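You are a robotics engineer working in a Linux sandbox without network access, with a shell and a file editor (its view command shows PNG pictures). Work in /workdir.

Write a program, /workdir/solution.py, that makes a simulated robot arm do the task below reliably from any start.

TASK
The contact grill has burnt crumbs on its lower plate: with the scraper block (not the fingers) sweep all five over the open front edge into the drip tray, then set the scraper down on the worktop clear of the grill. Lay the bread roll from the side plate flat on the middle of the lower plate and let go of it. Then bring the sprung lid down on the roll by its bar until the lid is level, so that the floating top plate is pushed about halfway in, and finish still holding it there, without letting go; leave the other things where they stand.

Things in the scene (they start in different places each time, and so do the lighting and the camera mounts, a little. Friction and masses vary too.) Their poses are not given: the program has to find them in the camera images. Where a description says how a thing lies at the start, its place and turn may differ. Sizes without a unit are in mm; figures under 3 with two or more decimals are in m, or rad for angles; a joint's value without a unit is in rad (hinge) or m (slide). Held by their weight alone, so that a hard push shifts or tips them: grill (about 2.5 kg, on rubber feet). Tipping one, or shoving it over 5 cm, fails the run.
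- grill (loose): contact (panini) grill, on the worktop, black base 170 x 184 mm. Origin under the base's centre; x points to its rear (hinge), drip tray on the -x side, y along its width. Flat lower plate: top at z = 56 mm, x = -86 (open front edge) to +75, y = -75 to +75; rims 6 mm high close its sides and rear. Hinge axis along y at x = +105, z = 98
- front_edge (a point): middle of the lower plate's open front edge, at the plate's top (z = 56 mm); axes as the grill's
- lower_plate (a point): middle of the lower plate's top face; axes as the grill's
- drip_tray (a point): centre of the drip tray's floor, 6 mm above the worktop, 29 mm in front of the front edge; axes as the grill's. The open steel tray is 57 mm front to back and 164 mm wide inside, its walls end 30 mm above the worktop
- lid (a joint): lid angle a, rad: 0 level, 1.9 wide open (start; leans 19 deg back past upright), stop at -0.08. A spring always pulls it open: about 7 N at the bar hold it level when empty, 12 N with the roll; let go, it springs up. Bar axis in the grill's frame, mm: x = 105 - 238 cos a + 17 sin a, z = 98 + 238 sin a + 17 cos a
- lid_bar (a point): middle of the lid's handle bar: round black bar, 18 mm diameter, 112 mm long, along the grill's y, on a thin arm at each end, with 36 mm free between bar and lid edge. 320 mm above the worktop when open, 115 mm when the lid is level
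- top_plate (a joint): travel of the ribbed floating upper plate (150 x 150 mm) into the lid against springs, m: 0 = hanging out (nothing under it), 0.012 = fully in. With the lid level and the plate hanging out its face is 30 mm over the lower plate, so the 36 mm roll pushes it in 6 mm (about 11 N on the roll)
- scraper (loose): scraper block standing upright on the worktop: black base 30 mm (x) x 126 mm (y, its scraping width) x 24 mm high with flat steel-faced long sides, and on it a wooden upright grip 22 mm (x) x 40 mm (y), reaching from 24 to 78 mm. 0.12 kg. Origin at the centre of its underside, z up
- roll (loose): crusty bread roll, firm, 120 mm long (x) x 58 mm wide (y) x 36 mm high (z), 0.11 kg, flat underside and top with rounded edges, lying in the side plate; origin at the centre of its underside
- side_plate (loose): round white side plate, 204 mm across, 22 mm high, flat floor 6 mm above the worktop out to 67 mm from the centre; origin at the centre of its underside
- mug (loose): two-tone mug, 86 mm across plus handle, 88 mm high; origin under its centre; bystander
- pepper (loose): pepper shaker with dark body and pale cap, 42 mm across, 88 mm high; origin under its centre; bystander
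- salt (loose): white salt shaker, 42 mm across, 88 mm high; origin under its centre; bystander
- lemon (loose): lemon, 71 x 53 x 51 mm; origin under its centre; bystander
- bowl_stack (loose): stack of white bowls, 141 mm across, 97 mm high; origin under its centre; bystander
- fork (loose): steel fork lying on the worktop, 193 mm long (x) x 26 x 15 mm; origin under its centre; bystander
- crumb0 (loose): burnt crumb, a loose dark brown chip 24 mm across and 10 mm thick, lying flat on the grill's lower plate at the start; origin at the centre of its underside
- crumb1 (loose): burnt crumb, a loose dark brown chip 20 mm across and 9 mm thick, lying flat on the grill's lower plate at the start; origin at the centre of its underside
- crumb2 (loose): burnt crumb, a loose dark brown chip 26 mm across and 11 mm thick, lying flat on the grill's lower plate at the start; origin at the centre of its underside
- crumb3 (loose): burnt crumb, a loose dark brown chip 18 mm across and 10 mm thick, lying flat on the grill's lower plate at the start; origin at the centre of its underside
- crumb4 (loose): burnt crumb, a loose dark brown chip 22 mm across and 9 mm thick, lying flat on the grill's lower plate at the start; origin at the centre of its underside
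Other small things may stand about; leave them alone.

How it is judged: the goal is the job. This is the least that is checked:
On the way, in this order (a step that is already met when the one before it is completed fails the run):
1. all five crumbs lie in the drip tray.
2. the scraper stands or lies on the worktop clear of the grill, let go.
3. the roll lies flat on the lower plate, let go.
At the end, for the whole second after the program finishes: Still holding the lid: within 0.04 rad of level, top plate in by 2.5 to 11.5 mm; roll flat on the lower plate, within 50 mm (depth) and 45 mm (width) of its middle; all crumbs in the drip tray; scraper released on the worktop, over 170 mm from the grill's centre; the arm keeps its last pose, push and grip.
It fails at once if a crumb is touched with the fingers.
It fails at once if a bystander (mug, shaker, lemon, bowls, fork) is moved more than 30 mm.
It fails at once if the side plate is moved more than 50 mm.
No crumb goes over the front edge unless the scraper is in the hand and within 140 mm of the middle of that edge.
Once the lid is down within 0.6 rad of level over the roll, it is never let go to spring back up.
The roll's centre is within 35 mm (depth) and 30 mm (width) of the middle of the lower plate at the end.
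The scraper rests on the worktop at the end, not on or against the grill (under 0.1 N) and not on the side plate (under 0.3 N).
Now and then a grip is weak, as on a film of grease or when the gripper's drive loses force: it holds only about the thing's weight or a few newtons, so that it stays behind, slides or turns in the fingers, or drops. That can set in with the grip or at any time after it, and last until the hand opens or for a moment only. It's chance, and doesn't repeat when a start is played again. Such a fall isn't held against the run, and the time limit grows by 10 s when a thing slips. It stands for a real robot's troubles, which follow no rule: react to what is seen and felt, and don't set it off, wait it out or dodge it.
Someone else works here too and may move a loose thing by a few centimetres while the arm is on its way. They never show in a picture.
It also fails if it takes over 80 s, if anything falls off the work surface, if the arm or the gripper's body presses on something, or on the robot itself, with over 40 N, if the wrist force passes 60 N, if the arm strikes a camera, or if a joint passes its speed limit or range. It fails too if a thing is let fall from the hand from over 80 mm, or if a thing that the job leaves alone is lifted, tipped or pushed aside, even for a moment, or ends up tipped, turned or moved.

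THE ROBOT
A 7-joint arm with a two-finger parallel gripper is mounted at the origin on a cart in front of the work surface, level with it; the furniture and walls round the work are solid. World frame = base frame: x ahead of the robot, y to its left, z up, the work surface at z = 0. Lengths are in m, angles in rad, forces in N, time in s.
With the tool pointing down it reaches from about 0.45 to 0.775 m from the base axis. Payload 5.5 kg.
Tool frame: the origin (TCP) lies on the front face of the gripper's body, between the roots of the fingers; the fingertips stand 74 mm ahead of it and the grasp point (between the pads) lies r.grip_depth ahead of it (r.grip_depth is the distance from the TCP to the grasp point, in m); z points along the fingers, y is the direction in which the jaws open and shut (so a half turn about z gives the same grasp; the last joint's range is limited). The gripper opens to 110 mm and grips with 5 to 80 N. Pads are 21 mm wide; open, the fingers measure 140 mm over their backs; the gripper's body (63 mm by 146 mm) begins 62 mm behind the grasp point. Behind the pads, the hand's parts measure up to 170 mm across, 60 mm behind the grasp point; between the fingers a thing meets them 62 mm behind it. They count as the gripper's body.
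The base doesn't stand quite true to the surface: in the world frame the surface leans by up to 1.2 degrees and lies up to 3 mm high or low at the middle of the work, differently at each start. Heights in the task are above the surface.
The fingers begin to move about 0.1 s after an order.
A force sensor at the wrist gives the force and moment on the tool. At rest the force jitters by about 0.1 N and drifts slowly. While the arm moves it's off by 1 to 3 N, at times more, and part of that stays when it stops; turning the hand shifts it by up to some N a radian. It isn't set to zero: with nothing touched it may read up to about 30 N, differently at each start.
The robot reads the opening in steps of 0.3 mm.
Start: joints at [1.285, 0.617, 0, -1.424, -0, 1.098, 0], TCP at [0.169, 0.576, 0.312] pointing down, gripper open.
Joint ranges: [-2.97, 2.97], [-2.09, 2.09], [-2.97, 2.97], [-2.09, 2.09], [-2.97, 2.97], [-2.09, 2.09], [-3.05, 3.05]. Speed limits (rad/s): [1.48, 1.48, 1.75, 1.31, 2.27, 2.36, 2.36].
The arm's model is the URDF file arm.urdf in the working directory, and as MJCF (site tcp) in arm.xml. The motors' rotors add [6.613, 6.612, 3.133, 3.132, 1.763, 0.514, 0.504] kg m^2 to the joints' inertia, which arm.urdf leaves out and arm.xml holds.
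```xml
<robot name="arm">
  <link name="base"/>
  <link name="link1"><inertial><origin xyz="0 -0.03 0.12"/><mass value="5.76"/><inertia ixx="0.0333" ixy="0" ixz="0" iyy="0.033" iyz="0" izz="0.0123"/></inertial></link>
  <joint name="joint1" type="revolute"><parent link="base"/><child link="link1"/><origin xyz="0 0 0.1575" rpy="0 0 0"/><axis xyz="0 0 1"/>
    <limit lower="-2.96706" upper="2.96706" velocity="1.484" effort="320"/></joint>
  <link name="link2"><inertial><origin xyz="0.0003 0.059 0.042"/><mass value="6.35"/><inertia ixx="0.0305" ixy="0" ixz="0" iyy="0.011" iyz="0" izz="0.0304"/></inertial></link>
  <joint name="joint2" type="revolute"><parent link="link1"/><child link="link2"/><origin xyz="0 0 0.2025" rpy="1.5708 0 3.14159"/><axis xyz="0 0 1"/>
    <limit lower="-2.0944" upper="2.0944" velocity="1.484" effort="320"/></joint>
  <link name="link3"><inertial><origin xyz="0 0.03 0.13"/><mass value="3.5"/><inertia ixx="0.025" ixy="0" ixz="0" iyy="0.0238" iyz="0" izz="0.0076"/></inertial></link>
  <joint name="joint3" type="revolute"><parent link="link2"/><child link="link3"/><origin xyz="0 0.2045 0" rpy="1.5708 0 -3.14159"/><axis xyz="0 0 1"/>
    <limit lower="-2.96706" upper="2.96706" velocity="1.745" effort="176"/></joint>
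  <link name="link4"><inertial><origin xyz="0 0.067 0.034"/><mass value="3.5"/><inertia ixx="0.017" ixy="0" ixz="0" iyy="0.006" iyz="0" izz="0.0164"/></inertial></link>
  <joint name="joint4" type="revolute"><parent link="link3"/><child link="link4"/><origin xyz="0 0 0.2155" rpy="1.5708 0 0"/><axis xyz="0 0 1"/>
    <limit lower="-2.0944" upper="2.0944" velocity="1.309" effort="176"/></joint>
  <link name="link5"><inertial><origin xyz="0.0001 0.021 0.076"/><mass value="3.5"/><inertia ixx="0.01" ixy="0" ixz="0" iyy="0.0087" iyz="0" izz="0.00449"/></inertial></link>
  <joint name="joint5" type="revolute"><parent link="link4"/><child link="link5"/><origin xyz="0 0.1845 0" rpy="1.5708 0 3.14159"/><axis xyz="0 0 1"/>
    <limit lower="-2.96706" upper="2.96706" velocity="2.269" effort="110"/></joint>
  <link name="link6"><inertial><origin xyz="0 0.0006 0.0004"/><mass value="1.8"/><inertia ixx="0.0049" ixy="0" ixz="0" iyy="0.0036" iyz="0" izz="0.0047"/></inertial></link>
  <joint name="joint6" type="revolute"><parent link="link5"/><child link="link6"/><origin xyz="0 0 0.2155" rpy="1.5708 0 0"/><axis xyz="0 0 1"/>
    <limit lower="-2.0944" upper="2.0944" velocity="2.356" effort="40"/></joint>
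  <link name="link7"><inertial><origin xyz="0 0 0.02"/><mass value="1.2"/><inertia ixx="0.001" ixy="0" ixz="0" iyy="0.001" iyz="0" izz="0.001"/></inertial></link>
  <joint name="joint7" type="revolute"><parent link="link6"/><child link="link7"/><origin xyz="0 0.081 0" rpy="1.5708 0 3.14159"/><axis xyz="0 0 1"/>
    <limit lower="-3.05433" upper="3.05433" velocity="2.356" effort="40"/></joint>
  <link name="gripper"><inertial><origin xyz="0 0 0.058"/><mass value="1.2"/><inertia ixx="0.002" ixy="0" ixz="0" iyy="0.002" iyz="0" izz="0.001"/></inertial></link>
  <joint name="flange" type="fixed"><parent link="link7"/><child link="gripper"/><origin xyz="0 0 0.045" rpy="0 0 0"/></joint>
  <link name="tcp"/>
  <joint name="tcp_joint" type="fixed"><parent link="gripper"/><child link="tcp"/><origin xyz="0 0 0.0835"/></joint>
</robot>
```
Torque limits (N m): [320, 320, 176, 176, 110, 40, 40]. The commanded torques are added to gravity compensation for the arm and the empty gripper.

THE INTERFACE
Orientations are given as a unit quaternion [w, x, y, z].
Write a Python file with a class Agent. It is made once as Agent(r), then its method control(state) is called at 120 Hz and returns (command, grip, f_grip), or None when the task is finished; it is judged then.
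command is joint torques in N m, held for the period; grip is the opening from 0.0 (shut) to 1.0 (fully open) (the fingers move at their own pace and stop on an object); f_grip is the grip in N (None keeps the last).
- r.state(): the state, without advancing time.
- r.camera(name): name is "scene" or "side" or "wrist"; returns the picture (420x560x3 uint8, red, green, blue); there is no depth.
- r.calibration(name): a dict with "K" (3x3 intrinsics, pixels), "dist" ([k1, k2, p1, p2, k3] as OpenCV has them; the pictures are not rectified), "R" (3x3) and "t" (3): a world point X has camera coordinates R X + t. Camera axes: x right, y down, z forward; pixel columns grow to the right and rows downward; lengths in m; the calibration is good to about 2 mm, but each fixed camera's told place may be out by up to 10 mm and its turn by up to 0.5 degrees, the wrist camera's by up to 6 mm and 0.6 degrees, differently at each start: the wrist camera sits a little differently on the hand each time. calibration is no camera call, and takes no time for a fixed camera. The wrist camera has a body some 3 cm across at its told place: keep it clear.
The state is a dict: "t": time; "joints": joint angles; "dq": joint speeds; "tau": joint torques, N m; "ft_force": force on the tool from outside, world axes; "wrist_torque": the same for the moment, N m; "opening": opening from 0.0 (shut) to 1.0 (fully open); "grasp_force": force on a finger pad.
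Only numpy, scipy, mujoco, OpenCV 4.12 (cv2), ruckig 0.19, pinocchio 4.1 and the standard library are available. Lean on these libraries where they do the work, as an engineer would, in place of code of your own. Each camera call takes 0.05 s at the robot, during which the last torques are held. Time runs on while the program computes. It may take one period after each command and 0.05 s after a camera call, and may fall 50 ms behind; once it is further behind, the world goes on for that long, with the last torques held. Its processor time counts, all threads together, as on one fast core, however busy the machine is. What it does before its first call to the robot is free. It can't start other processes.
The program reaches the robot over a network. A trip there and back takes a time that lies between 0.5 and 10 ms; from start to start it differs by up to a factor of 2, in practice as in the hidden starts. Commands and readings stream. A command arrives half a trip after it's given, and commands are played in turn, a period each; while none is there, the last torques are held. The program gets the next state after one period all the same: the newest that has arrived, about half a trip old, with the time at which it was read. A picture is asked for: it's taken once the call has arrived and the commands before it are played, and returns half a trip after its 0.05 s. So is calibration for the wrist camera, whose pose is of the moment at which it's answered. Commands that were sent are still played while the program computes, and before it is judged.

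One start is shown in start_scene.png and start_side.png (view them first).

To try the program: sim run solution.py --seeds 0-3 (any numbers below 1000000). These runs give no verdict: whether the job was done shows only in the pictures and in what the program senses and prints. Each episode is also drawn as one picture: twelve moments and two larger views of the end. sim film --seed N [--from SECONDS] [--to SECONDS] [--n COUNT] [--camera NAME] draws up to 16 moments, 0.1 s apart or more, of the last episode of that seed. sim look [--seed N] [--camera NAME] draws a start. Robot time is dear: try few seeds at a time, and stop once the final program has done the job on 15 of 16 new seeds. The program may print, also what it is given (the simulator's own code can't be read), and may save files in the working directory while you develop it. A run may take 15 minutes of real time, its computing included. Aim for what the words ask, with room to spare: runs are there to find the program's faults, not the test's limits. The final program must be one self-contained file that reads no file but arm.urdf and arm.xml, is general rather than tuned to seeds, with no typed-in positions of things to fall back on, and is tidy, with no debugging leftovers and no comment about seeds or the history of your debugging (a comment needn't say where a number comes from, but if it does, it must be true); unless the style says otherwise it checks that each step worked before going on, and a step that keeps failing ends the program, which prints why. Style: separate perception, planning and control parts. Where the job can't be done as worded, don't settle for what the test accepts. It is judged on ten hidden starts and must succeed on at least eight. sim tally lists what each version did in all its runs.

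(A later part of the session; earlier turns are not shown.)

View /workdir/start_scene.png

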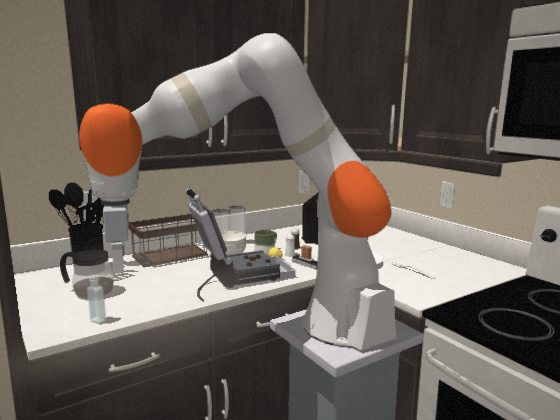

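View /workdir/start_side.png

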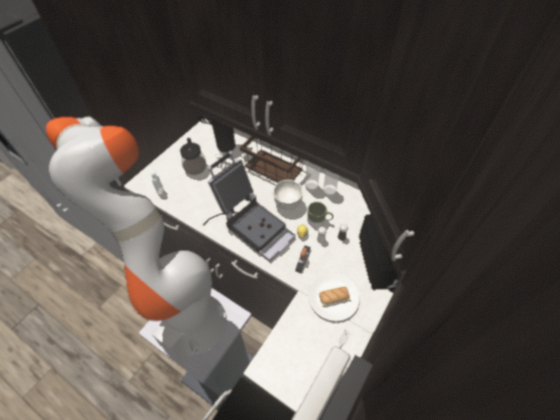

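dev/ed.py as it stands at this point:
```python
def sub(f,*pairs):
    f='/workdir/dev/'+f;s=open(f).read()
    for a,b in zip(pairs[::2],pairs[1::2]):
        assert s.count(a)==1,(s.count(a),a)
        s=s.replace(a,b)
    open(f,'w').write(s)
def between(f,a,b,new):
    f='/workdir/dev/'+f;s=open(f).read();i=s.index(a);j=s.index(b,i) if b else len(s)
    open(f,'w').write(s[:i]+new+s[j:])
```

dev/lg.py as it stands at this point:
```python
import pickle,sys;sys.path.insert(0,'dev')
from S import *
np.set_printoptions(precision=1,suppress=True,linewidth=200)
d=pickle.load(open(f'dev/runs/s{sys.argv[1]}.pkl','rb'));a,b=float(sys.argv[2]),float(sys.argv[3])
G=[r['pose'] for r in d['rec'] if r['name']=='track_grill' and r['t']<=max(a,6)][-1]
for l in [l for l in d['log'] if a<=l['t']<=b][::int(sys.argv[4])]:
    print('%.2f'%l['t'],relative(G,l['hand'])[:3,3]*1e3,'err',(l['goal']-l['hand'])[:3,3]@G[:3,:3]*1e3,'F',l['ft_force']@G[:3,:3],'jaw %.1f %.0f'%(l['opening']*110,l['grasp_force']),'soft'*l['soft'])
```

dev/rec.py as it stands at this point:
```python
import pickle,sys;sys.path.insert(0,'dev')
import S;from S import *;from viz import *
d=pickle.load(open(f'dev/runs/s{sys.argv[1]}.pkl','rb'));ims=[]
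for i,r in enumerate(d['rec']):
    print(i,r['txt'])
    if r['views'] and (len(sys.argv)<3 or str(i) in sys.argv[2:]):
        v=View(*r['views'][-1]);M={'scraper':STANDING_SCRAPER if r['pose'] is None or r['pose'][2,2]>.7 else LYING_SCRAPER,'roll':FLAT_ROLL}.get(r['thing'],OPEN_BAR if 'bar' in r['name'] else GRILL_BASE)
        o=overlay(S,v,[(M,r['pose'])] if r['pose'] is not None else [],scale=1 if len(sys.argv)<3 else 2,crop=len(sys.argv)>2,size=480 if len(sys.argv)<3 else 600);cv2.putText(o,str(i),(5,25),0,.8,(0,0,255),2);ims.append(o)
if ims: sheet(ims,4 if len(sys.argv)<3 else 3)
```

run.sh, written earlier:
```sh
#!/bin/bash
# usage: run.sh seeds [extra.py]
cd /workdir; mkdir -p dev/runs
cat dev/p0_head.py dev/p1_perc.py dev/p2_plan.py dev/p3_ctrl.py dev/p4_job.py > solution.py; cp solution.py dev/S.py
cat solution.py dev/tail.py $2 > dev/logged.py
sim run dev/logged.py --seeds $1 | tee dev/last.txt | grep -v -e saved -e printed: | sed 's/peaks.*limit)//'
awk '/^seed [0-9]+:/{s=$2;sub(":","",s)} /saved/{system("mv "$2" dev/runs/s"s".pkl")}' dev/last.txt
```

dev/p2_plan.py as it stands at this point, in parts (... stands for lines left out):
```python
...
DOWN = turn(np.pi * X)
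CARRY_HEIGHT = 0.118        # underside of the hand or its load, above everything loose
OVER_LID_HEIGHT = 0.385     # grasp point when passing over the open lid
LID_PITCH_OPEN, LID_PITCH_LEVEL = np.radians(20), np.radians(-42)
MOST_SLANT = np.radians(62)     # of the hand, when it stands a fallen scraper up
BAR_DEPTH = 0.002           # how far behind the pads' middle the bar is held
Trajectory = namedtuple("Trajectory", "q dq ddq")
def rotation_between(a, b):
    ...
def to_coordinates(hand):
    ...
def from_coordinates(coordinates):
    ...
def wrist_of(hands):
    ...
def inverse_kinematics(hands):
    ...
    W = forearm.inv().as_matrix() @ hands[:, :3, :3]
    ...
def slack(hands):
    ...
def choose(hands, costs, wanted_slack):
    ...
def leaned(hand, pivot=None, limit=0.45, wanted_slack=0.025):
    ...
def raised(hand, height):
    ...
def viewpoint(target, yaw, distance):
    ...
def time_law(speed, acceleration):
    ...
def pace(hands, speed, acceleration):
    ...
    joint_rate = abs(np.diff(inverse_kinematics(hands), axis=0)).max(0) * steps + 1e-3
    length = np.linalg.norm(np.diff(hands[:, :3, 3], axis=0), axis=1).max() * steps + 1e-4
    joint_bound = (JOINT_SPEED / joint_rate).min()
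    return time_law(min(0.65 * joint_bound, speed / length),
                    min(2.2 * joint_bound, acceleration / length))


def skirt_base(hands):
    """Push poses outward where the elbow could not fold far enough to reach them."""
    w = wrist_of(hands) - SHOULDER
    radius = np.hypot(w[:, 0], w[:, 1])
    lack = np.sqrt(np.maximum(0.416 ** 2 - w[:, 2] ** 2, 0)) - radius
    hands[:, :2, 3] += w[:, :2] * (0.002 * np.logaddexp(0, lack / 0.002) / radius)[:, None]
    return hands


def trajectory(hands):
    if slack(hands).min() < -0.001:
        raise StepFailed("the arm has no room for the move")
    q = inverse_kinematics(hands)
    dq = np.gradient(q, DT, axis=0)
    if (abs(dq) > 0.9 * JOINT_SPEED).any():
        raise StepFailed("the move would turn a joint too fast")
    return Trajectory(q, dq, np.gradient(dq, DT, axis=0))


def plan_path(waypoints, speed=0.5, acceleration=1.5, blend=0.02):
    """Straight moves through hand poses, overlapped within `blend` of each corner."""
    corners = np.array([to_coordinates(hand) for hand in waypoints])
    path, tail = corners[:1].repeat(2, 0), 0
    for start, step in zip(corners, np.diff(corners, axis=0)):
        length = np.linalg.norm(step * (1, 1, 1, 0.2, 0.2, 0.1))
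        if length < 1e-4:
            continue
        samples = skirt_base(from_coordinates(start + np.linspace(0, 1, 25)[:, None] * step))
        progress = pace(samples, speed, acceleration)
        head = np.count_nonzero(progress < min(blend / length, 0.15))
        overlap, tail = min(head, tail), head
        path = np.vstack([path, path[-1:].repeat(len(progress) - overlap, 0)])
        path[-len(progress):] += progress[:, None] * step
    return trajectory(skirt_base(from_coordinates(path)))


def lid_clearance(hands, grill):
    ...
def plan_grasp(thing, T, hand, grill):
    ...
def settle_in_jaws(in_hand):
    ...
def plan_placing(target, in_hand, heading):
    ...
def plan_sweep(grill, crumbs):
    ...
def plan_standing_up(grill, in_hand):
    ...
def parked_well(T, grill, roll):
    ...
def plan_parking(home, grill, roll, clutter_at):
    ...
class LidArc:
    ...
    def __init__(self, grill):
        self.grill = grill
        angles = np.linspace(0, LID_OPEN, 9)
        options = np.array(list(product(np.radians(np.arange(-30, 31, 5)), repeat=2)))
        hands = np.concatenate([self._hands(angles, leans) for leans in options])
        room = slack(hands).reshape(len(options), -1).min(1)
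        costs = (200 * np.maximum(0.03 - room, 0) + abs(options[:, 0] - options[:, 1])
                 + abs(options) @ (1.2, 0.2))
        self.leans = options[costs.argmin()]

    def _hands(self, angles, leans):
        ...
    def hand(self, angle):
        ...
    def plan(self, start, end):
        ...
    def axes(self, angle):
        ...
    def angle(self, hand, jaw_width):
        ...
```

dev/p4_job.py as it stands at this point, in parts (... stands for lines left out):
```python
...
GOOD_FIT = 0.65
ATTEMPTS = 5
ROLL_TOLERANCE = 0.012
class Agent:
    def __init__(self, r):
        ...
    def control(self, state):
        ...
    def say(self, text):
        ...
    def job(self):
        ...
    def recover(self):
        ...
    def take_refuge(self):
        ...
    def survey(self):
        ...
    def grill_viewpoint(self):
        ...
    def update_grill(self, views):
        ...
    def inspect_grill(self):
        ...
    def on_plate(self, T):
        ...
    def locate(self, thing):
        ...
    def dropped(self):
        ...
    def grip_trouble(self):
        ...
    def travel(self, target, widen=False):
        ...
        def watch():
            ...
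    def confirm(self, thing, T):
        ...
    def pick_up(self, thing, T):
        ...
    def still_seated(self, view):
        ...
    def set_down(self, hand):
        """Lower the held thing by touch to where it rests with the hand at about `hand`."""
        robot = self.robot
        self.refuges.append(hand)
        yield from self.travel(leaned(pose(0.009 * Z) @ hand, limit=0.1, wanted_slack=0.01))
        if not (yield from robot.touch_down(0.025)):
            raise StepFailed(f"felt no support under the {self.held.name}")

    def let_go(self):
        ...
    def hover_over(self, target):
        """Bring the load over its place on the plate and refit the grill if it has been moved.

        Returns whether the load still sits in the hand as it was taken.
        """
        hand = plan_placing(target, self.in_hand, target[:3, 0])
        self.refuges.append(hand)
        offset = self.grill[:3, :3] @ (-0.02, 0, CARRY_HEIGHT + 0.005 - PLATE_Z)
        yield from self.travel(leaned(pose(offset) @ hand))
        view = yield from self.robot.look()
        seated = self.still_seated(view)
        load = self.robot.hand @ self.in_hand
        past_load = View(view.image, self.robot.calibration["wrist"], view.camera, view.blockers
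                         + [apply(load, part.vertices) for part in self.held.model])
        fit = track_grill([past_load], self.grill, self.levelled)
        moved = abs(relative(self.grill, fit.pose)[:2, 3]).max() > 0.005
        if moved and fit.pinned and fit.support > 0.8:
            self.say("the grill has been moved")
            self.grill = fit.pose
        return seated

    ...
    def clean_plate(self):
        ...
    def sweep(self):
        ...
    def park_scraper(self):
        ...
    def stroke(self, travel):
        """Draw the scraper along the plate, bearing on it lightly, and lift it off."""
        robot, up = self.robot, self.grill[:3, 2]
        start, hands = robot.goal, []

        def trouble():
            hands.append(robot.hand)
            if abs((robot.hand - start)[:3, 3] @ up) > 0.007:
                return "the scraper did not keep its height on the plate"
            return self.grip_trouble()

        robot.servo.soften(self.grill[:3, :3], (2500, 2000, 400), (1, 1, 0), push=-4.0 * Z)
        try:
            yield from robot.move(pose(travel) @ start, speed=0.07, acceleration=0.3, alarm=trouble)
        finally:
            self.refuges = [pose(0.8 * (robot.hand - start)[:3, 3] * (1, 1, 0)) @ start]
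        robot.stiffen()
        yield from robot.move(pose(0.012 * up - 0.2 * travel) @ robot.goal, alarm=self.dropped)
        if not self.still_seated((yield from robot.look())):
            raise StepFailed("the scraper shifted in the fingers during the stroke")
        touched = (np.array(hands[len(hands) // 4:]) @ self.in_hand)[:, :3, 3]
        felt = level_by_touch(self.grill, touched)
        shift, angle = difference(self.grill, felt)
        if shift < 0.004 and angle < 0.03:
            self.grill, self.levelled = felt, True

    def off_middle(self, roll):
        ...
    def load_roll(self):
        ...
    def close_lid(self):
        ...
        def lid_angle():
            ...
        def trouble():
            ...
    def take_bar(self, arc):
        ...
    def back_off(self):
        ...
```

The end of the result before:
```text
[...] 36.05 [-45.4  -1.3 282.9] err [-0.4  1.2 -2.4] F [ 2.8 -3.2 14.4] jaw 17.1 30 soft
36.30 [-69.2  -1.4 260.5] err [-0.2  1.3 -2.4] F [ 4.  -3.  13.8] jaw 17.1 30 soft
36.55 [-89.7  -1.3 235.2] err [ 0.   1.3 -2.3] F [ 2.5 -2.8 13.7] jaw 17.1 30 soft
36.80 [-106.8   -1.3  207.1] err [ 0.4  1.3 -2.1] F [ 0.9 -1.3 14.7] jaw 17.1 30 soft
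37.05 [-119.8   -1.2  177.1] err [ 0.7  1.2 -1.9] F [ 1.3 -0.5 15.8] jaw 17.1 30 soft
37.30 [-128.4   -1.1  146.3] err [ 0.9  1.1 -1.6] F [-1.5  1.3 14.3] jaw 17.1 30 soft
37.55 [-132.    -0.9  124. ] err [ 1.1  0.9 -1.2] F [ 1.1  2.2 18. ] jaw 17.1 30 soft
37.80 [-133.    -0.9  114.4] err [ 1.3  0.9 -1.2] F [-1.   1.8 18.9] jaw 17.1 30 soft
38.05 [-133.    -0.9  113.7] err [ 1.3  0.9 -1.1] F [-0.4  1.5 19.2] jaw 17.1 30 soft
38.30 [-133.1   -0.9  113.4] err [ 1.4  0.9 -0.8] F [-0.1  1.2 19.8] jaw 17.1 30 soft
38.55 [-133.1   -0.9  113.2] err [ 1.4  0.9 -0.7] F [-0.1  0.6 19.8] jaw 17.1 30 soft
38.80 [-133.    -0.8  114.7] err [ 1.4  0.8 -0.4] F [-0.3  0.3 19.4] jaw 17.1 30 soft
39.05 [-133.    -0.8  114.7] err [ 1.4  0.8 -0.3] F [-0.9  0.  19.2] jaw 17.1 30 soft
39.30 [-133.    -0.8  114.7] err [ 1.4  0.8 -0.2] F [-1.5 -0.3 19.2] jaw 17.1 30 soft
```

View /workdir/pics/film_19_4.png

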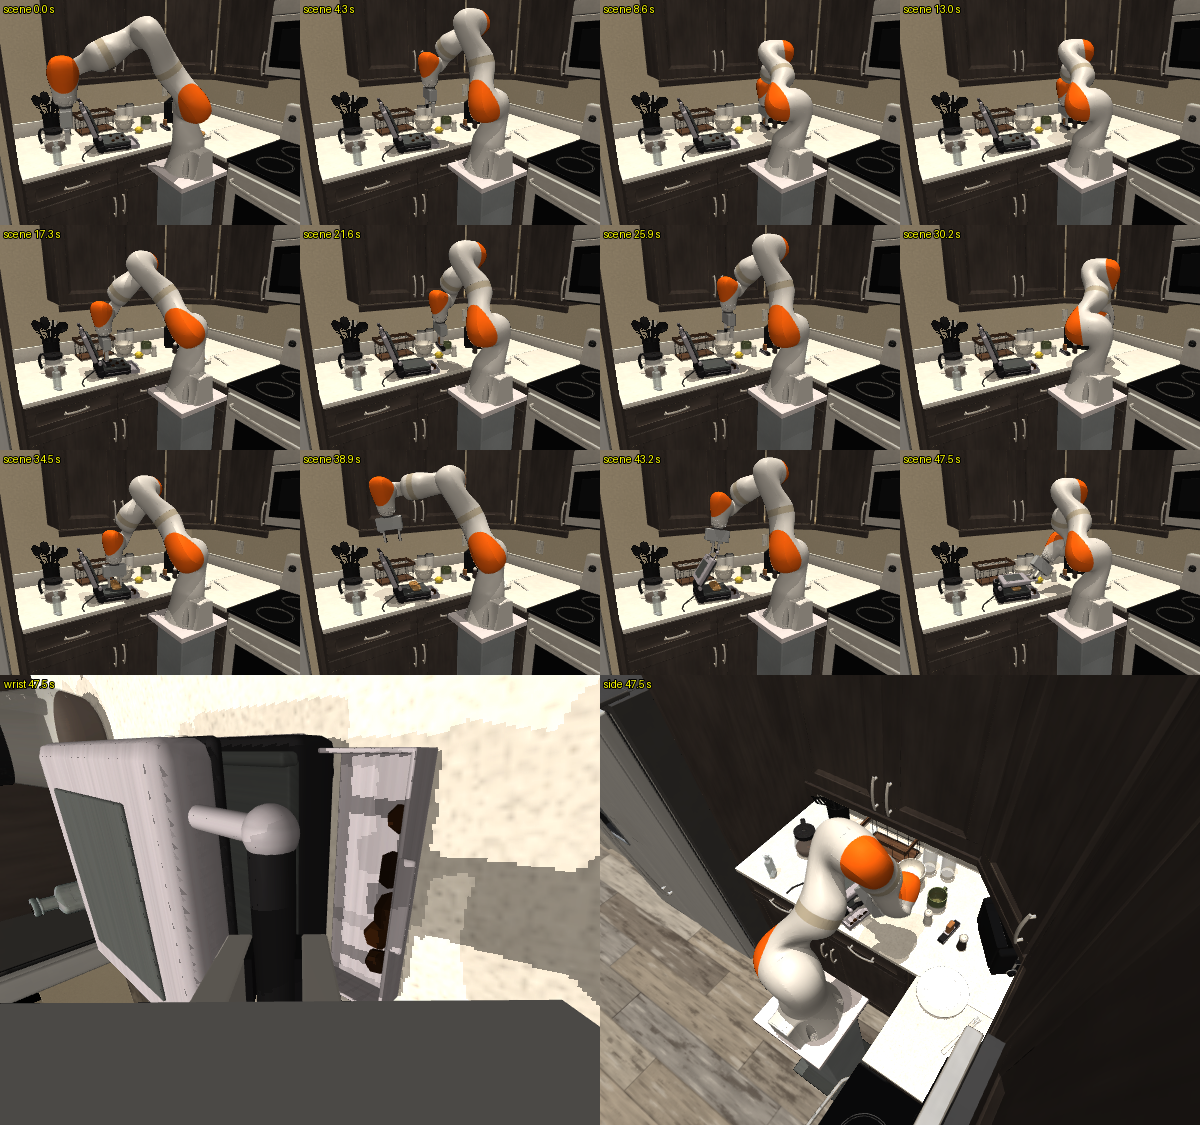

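```bash
cd /workdir/dev; python - <<'E'
from ed import *
between('p2_plan.py','def skirt_base','def trajectory','''def skirt_base(hands, least_reach):
    """Push poses outward where the wrist would pass too close to the shoulder for the elbow."""
    w = wrist_of(hands) - SHOULDER
    radius = np.hypot(w[:, 0], w[:, 1])
    lack = np.maximum(np.sqrt(np.maximum(least_reach ** 2 - w[:, 2] ** 2, 0)) - radius, 0)
    hands[:, :2, 3] += w[:, :2] * (lack ** 2 / (lack + 0.005) / radius)[:, None]
    return hands


''')
sub('p2_plan.py',"    path, tail = corners","    reaches = np.linalg.norm(wrist_of(np.array(waypoints)) - SHOULDER, axis=1)\n    least_reach = min(0.44, reaches.min())\n    path, tail = corners",
'''        samples = skirt_base(from_coordinates(start + np.linspace(0, 1, 25)[:, None] * step))
        progress = pace(samples, speed''','''        samples = from_coordinates(start + np.linspace(0, 1, 25)[:, None] * step)
        progress = pace(skirt_base(samples, least_reach), speed''',"skirt_base(from_coordinates(path))","skirt_base(from_coordinates(path), least_reach)",
"    if slack(hands).min() < -0.001:","    room = slack(hands)\n    if room.min() < min(room[0], 0) - 0.001:")
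sub('p4_job.py','''        self.refuges.append(hand)
        yield from self.travel(leaned(pose(0.009 * Z) @ hand, limit=0.1, wanted_slack=0.01))
''','''        upright = pose(0.012 * Z) @ hand
        tilted = leaned(upright, limit=0.12, wanted_slack=0.012)
        corner_drop = SCRAPER_HALF_WIDTH * difference(upright, tilted)[1]
        hand = pose((corner_drop - 0.012) * Z) @ tilted
        self.refuges.append(hand)
        yield from self.travel(pose(0.009 * Z) @ hand)
''',"speed=0.07, acceleration=0.3","speed=0.05, acceleration=0.3")
E
cat > weakbar.py <<'E'
_B=Agent
class Agent(_B):
    ph=0
    def clean_plate(s): yield
    def inject(s,c):
        r=s.robot
        if s.ph==0 and s.held is None and r.servo.spring is not None and r.jaw_width<.02 and relative(s.grill,r.hand)[2,3]<(.135 if s.grill[1,3]>.14 else .30): s.ph=1;print('inject',r.state['t'])
        if s.ph==1 and c[1]*.11>r.jaw_width: s.ph=2
        return (c[0],c[1],5.) if s.ph==1 else c
E
cat > drop.py <<'E'
_B=Agent
class Agent(_B):
    t0=None
    def inject(s,c):
        r=s.robot
        if s.t0 is None and s.held is SCRAPER and r.hand[2,3]>.16:
            lim=[-.2,-.13,-.06,0.0][int(s.grill[1,3]*1e3)%4]
            if relative(s.grill,r.hand)[0,3]>lim-.03: s.t0=r.state['t'];print('inject',lim,s.t0)
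        return (c[0],.45,c[2]) if s.t0 and r.state['t']<s.t0+.15 else c
E
cd ..; dev/run.sh 2-3 dev/weakbar.py;cp dev/runs/s2.pkl dev/runs/swb2.pkl;cp dev/runs/s3.pkl dev/runs/swb3.pkl; dev/run.sh 10-13 dev/drop.py
```

```text
seed 2: ran (29.87 s, 0.2 s of it while the program computed)
  : {'wrist_N': 40.37, 'joint_speed': 0.65}; upsets: ['scraper was moved 19 mm at 5.1 s']
    [  4.4 s] found the grill, with 5 crumbs
    [ 12.2 s] load_roll: the hand ran into something
    [ 12.2 s] the hand ran into something
    [ 15.7 s] the roll lies 8 mm from the plate's middle
    inject 20.9333
    [ 21.1 s] the grip on the bar went weak; gripping again
    [ 23.7 s] the lid resists too much; gripping again
    [ 25.4 s] the lid resists too much; gripping again
    [ 27.1 s] the lid resists too much; gripping again
    [ 28.4 s] holding the lid +0.005 rad from level with 34 N
seed 3: ran (25.92 s, 0.31 s of it while the program computed)
  : {'wrist_N': 28.45, 'joint_speed': 0.65}; upsets: ['scraper was moved 25 mm at 4.4 s']
    [  3.9 s] found the grill, with 5 crumbs
    [ 11.9 s] load_roll: the hand ran into something
    [ 11.9 s] the hand ran into something
    [ 16.5 s] load_roll: the arm has no room for the move
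    [ 19.2 s] load_roll: the arm has no room for the move
    [ 21.8 s] load_roll: the arm has no room for the move
    [ 24.5 s] load_roll: the arm has no room for the move
    [ 24.5 s] giving up: load_roll failed 5 times
seed 2 drawn, picture: /workdir/pics/film_21_2.png
seed 3 drawn, picture: /workdir/pics/film_21_3.png
2 run
seed 10: ran (30.12 s, 1.34 s of it while the program computed)
  : {'wrist_N': 14.99, 'joint_speed': 0.65}
    [  4.3 s] found the grill, with 5 crumbs
    inject -0.06 8.9833
    [  9.2 s] clean_plate: the grip on the scraper went weak
    [  9.4 s] the scraper slipped out of the fingers
    [ 14.0 s] clean_plate: the hand ran into something
    [ 18.8 s] clean_plate: the hand ran into something
    [ 23.8 s] clean_plate: the hand ran into something
    [ 28.6 s] clean_plate: the hand ran into something
    [ 28.7 s] giving up: clean_plate failed 5 times
seed 11: ran (45.62 s, 0.32 s of it while the program computed)
  : {'wrist_N': 16.01, 'joint_speed': 0.65}
    [  4.3 s] found the grill, with 5 crumbs
    inject -0.2 9.1917
    [  9.5 s] clean_plate: the grip on the scraper went weak
    [  9.6 s] the scraper slipped out of the fingers
    [ 25.1 s] crumbs are in the tray and the scraper is put away
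    [ 36.2 s] the roll lies 4 mm from the plate's middle
    [ 44.1 s] holding the lid -0.004 rad from level with 16 N
seed 12: ran (48.65 s, 0.62 s of it while the program computed)
  : {'wrist_N': 16.07, 'joint_speed': 0.65}
    [  4.3 s] found the grill, with 5 crumbs
    inject -0.13 9.4917
    [  9.8 s] clean_plate: the grip on the scraper went weak
    [  9.9 s] the scraper slipped out of the fingers
    [ 28.0 s] crumbs are in the tray and the scraper is put away
    [ 39.1 s] the roll lies 3 mm from the plate's middle
    [ 47.1 s] holding the lid -0.006 rad from level with 15 N
seed 13: ran (49.93 s, 0.25 s of it while the program computed)
  : {'wrist_N': 13.99, 'joint_speed': 0.65}; upsets: ['scraper was moved 32 mm at 4.5 s']
    [  4.0 s] found the grill, with 5 crumbs
    inject -0.2 8.975
    [  9.3 s] clean_plate: the grip on the scraper went weak
    [  9.3 s] the scraper slipped out of the fingers
    [ 13.2 s] clean_plate: the grip on the scraper went weak
    [ 29.8 s] crumbs are in the tray and the scraper is put away
    [ 40.3 s] the roll lies 2 mm from the plate's middle
    [ 48.4 s] holding the lid -0.001 rad from level with 14 N
seed 10 drawn, picture: /workdir/pics/film_25_10.png
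seed 11 drawn, picture: /workdir/pics/film_25_11.png
seed 12 drawn, picture: /workdir/pics/film_25_12.png
seed 13 drawn, picture: /workdir/pics/film_25_13.png
4 run
```

```bash
cd /workdir; python dev/lg.py wb2 20.8 22.2 6; python dev/rec.py wb3 x | tail -8; python dev/lg.py wb3 15 16.7 20; python dev/lg.py 10 13 14.1 10;  python dev/rec.py 12 x | sed -n 9,18p; python dev/rec.py 10 | tail -n +9
```

View /workdir/dev/m.png

```text
20.80 [ -6.5  -0.4 308.6] err [-0.8  0.4 -2.2] F [ 1.  -1.1 -1.2] jaw 17.1 30 soft
20.85 [-12.2  -0.4 305.5] err [-0.7  0.4 -2.2] F [ 1.3 -1.4 -4.5] jaw 17.1 30 soft
20.90 [-17.9  -0.4 302.2] err [-0.7  0.4 -2.2] F [-1.1  0.  -2. ] jaw 17.1 30 soft
20.95 [-23.4  -0.3 298.6] err [-0.6  0.3 -2.2] F [ 0.8 -1.2 -9. ] jaw 17.7 5 soft
21.00 [-28.9  -0.3 294.9] err [-0.4  0.3 -1.9] F [-6.7 -2.1 -7.9] jaw 17.7 5 soft
21.05 [-32.1  -0.3 292.8] err [ 0.3  0.3 -1.5] F [-4.8 -1.1 -7.3] jaw 17.7 5 soft
21.10 [-32.5  -0.3 292.5] err [ 0.8  0.3 -1.2] F [-0.1 -1.5 -4.7] jaw 17.1 30 soft
21.15 [-32.7  -0.3 292.3] err [ 1.   0.3 -1.1] F [-0.9 -1.  -4.5] jaw 17.1 30 soft
21.20 [-32.7  -0.2 292.2] err [ 1.   0.2 -0.9] F [ 0.1  0.6 -5.9] jaw 23.1 2 soft
21.25 [-32.7   0.1 292. ] err [ 1.  -0.1 -0.7] F [-0.1  0.2 -6.4] jaw 27.4 2 soft
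21.30 [-32.7   0.2 291.9] err [ 1.  -0.2 -0.6] F [-0.1  0.1 -6.2] jaw 28.9 2 soft
21.35 [-32.7   0.3 291.8] err [ 0.9 -0.3 -0.5] F [-0.3  0.2 -5.9] jaw 29.4 2 soft
21.40 [-32.4   0.4 291.6] err [ 0.6 -0.4 -0.3] F [  4.   -0.5 -13.5] jaw 22.9 3 soft
21.45 [-32.    0.5 291.2] err [ 0.3 -0.5  0. ] F [  4.7  -0.7 -14.2] jaw 17.1 30 soft
21.50 [-31.7   0.4 290.9] err [-0.  -0.4  0.4] F [  4.4  -1.3 -13.6] jaw 17.1 30 soft
21.55 [-31.5   0.4 290.5] err [-0.2 -0.3  0.7] F [  4.4  -0.6 -13.8] jaw 17.1 30 soft
21.60 [-31.5   0.2 290.4] err [-0.1 -0.2  1. ] F [ 1.2  1.1 -8.9] jaw 17.1 30 soft
21.65 [-31.7   0.2 290.3] err [-0.1 -0.2  1. ] F [ 1.9  0.9 -9.3] jaw 17.1 30 soft
21.70 [-32.    0.2 290. ] err [-0.2 -0.2  0.9] F [ 1.8  0.8 -8.5] jaw 17.1 30 soft
21.75 [-32.7   0.2 289.5] err [-0.4 -0.2  0.8] F [ 1.7  0.9 -8.8] jaw 17.1 30 soft
21.80 [-33.8   0.2 288.8] err [-0.5 -0.2  0.7] F [ 1.8  0.8 -9.2] jaw 17.1 30 soft
21.85 [-35.2   0.2 287.7] err [-0.7 -0.2  0.5] F [ 1.4  0.1 -8.6] jaw 17.1 30 soft
21.90 [-37.    0.2 286.3] err [-0.9 -0.2  0.4] F [ 1.6  0.5 -7.1] jaw 17.1 30 soft
21.95 [-39.3   0.2 284.7] err [-1.1 -0.2  0.2] F [ 1.6  0.8 -7.6] jaw 17.1 30 soft
22.00 [-41.8   0.1 282.7] err [-1.4 -0.1  0. ] F [ 2.3  0.1 -7.6] jaw 17.1 30 soft
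22.05 [-44.7   0.1 280.3] err [-1.6 -0.1 -0.2] F [ 2.6  0.5 -5.7] jaw 17.1 30 soft
22.10 [-48.    0.1 277.6] err [-1.8 -0.1 -0.4] F [ 2.7  0.8 -5.3] jaw 17.1 30 soft
22.15 [-51.6   0.1 274.5] err [-2.  -0.1 -0.7] F [ 2.1  1.6 -2.8] jaw 17.1 30 soft
22.20 [-55.6   0.1 271. ] err [-2.1 -0.1 -0.9] F [ 2.1  1.4 -3.9] jaw 17.1 30 soft
15  18.9 spot_thing roll sup 0.81/0.38 [457.  205.9  60. ] [ 7.7 -0.1 -0. ] cpu 0.04 
16  19.2 fallen roll sup 1.00/0.26 [453.7 209.1  68. ] [-172.2    1.1  -19.8] cpu 0.00 
17  19.9 spot_thing roll sup 0.83/0.40 [454.3 204.   64.7] [ 8.1 -0.1 -0. ] cpu 0.04 
18  21.6 spot_thing roll sup 0.80/0.38 [457.  205.9  60.1] [ 7.7 -0.1 -0. ] cpu 0.05 
19  21.8 fallen roll sup 0.99/0.25 [453.8 208.2  68.2] [-172.3    1.4  -16. ] cpu 0.00 
20  22.5 spot_thing roll sup 0.87/0.40 [454.5 203.9  64.8] [ 8.1 -0.1 -0. ] cpu 0.05 
21  24.2 spot_thing roll sup 0.82/0.38 [457.  205.9  60. ] [ 7.7 -0.1 -0. ] cpu 0.06 
22  24.5 fallen roll sup 0.98/0.25 [453.7 208.1  68.4] [ 7.8 -0.8 16.1] cpu 0.00 
15.00 [  2.9 -27.  235.3] err [-0.8 -1.7  2. ] F [-0.8 -2.8 -0.4] jaw 110.0 0 
15.17 [ -4.8 -44.4 254.6] err [-0.2 -0.5  0.6] F [-1.3 -4.9  4.1] jaw 110.0 0 
15.33 [ -5.7 -46.6 257. ] err [ 0.1  0.1 -0.1] F [-0.9 -2.7  0. ] jaw 110.0 0 
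15.55 [ -5.7 -45.  256.9] err [0.  0.4 0. ] F [-1.  -5.2 -0.5] jaw 110.0 0 
15.72 [ -5.7 -25.8 256.9] err [-0.   2.4 -0. ] F [-1.6 -5.7  0.4] jaw 110.0 0 
15.88 [ -5.7  11.7 256.9] err [-0.   2.8 -0. ] F [-1.7 -2.1 -0.8] jaw 110.0 0 
16.05 [ -5.8  38.8 256.9] err [0.  0.9 0. ] F [-1.2  0.5 -1. ] jaw 110.0 0 
16.22 [ -5.8  43.6 256.9] err [-0.  -0.1  0. ] F [-1.1 -2.8  0.4] jaw 110.0 0 
16.43 [ -5.8  43.4 256.9] err [-0.   0.1 -0. ] F [-1.  -2.8  0.4] jaw 110.0 0 
16.60 [ -5.6  43.  256.4] err [ 0.1 -0.2 -0.2] F [-1.2 -1.3  1.4] jaw 109.4 0 
13.00 [ 35.7  23.  288.1] err [ 2.6 -1.7  0. ] F [12.4 -3.   6.7] jaw 92.0 0 
13.08 [ 53.   11.4 288.1] err [ 2.6 -1.7  0. ] F [12.7 -1.   7.3] jaw 92.0 0 
13.17 [ 69.9   0.  288.2] err [ 2.4 -1.5  0. ] F [14.5 -0.6  5.6] jaw 92.0 0 
13.25 [ 83.4  -9.  288.3] err [ 1.6 -1.  -0. ] F [13.7 -3.5  6.4] jaw 92.0 0 
13.33 [ 90.9 -14.1 286.8] err [ 0.6 -0.3 -0.6] F [12.9 -2.6  8.6] jaw 92.0 0 
13.42 [ 93.1 -15.5 278.4] err [-0.1  0.1 -2. ] F [11.4 -1.5 11.5] jaw 92.0 0 
13.50 [ 93.2 -15.6 261.1] err [-0.1  0.1 -3.1] F [12.8 -1.5  9.7] jaw 92.0 0 
13.58 [ 93.1 -15.6 240.4] err [-0.   0.  -3.1] F [10.5 -2.8  7.4] jaw 92.0 0 
13.67 [ 93.1 -15.6 219.5] err [ 0. -0. -3.] F [12.7 -1.6  6.4] jaw 92.0 0 
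13.75 [ 93.1 -15.6 198.6] err [ 0.  -0.  -2.9] F [13.1 -1.3  7.3] jaw 92.0 0 
13.83 [ 93.  -15.9 178. ] err [ 0.2  0.2 -3.1] F [ 6.6 -2.9 13.8] jaw 92.0 4 
13.92 [ 92.6 -16.6 160.4] err [ 0.6  0.8 -3.1] F [ 4.2 -2.3 15.2] jaw 92.0 6 
14.00 [ 92.3 -17.  155.9] err [0.1 0.2 0.2] F [ 5.1  0.6 17.9] jaw 92.0 5 
14.08 [ 92.  -17.1 156.5] err [ 0.4  0.2 -0.1] F [ 4.8 -0.2 15. ] jaw 92.0 5 
8   8.3 track_thing scraper sup 1.00/0.07 [ 548.  -230.1   22.9] [81.2  1.3 -3.4] cpu 0.05 d=[-0.1 -0.1 -0.3] 0.008
9  11.2 spot_thing scraper sup 0.86/0.40 [526.5  74.4  55.6] [72.4  0.4  0.5] cpu 0.10 
10  12.6 spot_thing scraper sup 0.89/0.41 [528.5  74.7  55. ] [72.4  0.1  0.3] cpu 0.09 
11  13.2 fallen scraper sup 0.99/0.34 [523.   73.7  63.4] [-106.7   -0.7   -3.3] cpu 0.00 
12  14.5 track_thing scraper sup 0.97/0.22 [522.4  73.3  62.8] [-106.9   -1.7   -3.1] cpu 0.05 d=[ 0.6 -0.4 -0.6] 0.018
13  15.5 track_thing scraper sup 0.99/0.13 [522.3  72.9  64. ] [-106.7   -1.7   -3.1] cpu 0.04 d=[ 0.4 -0.1  1.2] 0.003
14  16.6 track_thing scraper sup 1.00/0.06 [529.1  72.9  84. ] [-106.9    0.2    4.3] cpu 0.04 d=[ 0.1 -0.1 -0.1] 0.005
15  17.7 track_thing scraper sup 0.96/0.11 [474.2 145.8 121.9] [-98.8  -0.3   0.2] cpu 0.05 d=[-0.1  0.1 -0.4] 0.005
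16  17.7 track_grill  sup 0.98/0.07 [470.2 113.3  -0.4] [80.9  0.2 -0.1] cpu 0.02 
17  22.9 track_thing scraper sup 1.00/0.09 [461.1  63.6  69.6] [-98.9  -0.2   0.2] cpu 0.04 d=[ 0.6 -0.1  1.5] 0.002
8   7.9 track_thing scraper sup 1.00/0.08 [ 484.4 -131.7   19.9] [92.3  0.4  0.6] cpu 0.05 d=[-0.  -0.1 -0.2] 0.006
9  10.6 spot_thing scraper sup 0.49/0.62 [534.6 155.3  58.6] [72.2  0.1 -0.1] cpu 0.06 
10  12.1 spot_thing scraper sup 0.46/0.64 [533.2 157.9  58. ] [70.2 -0.1 -0.1] cpu 0.06 
11  12.6 fallen scraper sup 0.82/0.42 [560.9 217.8  76.5] [-63.9  68.1  47.8] cpu 0.00 
12  15.3 spot_thing scraper sup 0.33/0.78 [546.2 189.7   0.2] [71.7 -0.2  0.1] cpu 0.15 
13  16.7 spot_thing scraper sup 0.36/0.79 [546.9 188.2   0.5] [88.6 -0.   0. ] cpu 0.20 
14  17.4 fallen scraper sup 0.81/0.50 [559.6 219.8  79.3] [-57.6  71.2  53.3] cpu 0.00 
15  20.4 spot_thing scraper sup 0.31/0.84 [545.1 189.1   0.5] [89.3 -0.1  0.1] cpu 0.11 
16  21.8 spot_thing scraper sup 0.35/0.78 [546.9 188.1   0.5] [88.8 -0.   0. ] cpu 0.16 
17  22.4 fallen scraper sup 0.81/0.50 [560.  219.7  79.6] [-55.9  70.9  55.5] cpu 0.00 
18  25.2 spot_thing scraper sup 0.30/0.85 [545.2 189.2   0.4] [89.3 -0.1  0.1] cpu 0.12 
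19  26.6 spot_thing scraper sup 0.36/0.79 [546.9 188.2   0.5] [88.8 -0.   0. ] cpu 0.16 
20  27.3 fallen scraper sup 0.80/0.51 [560.3 219.4  80. ] [-55.9  70.6  55.8] cpu 0.00
```

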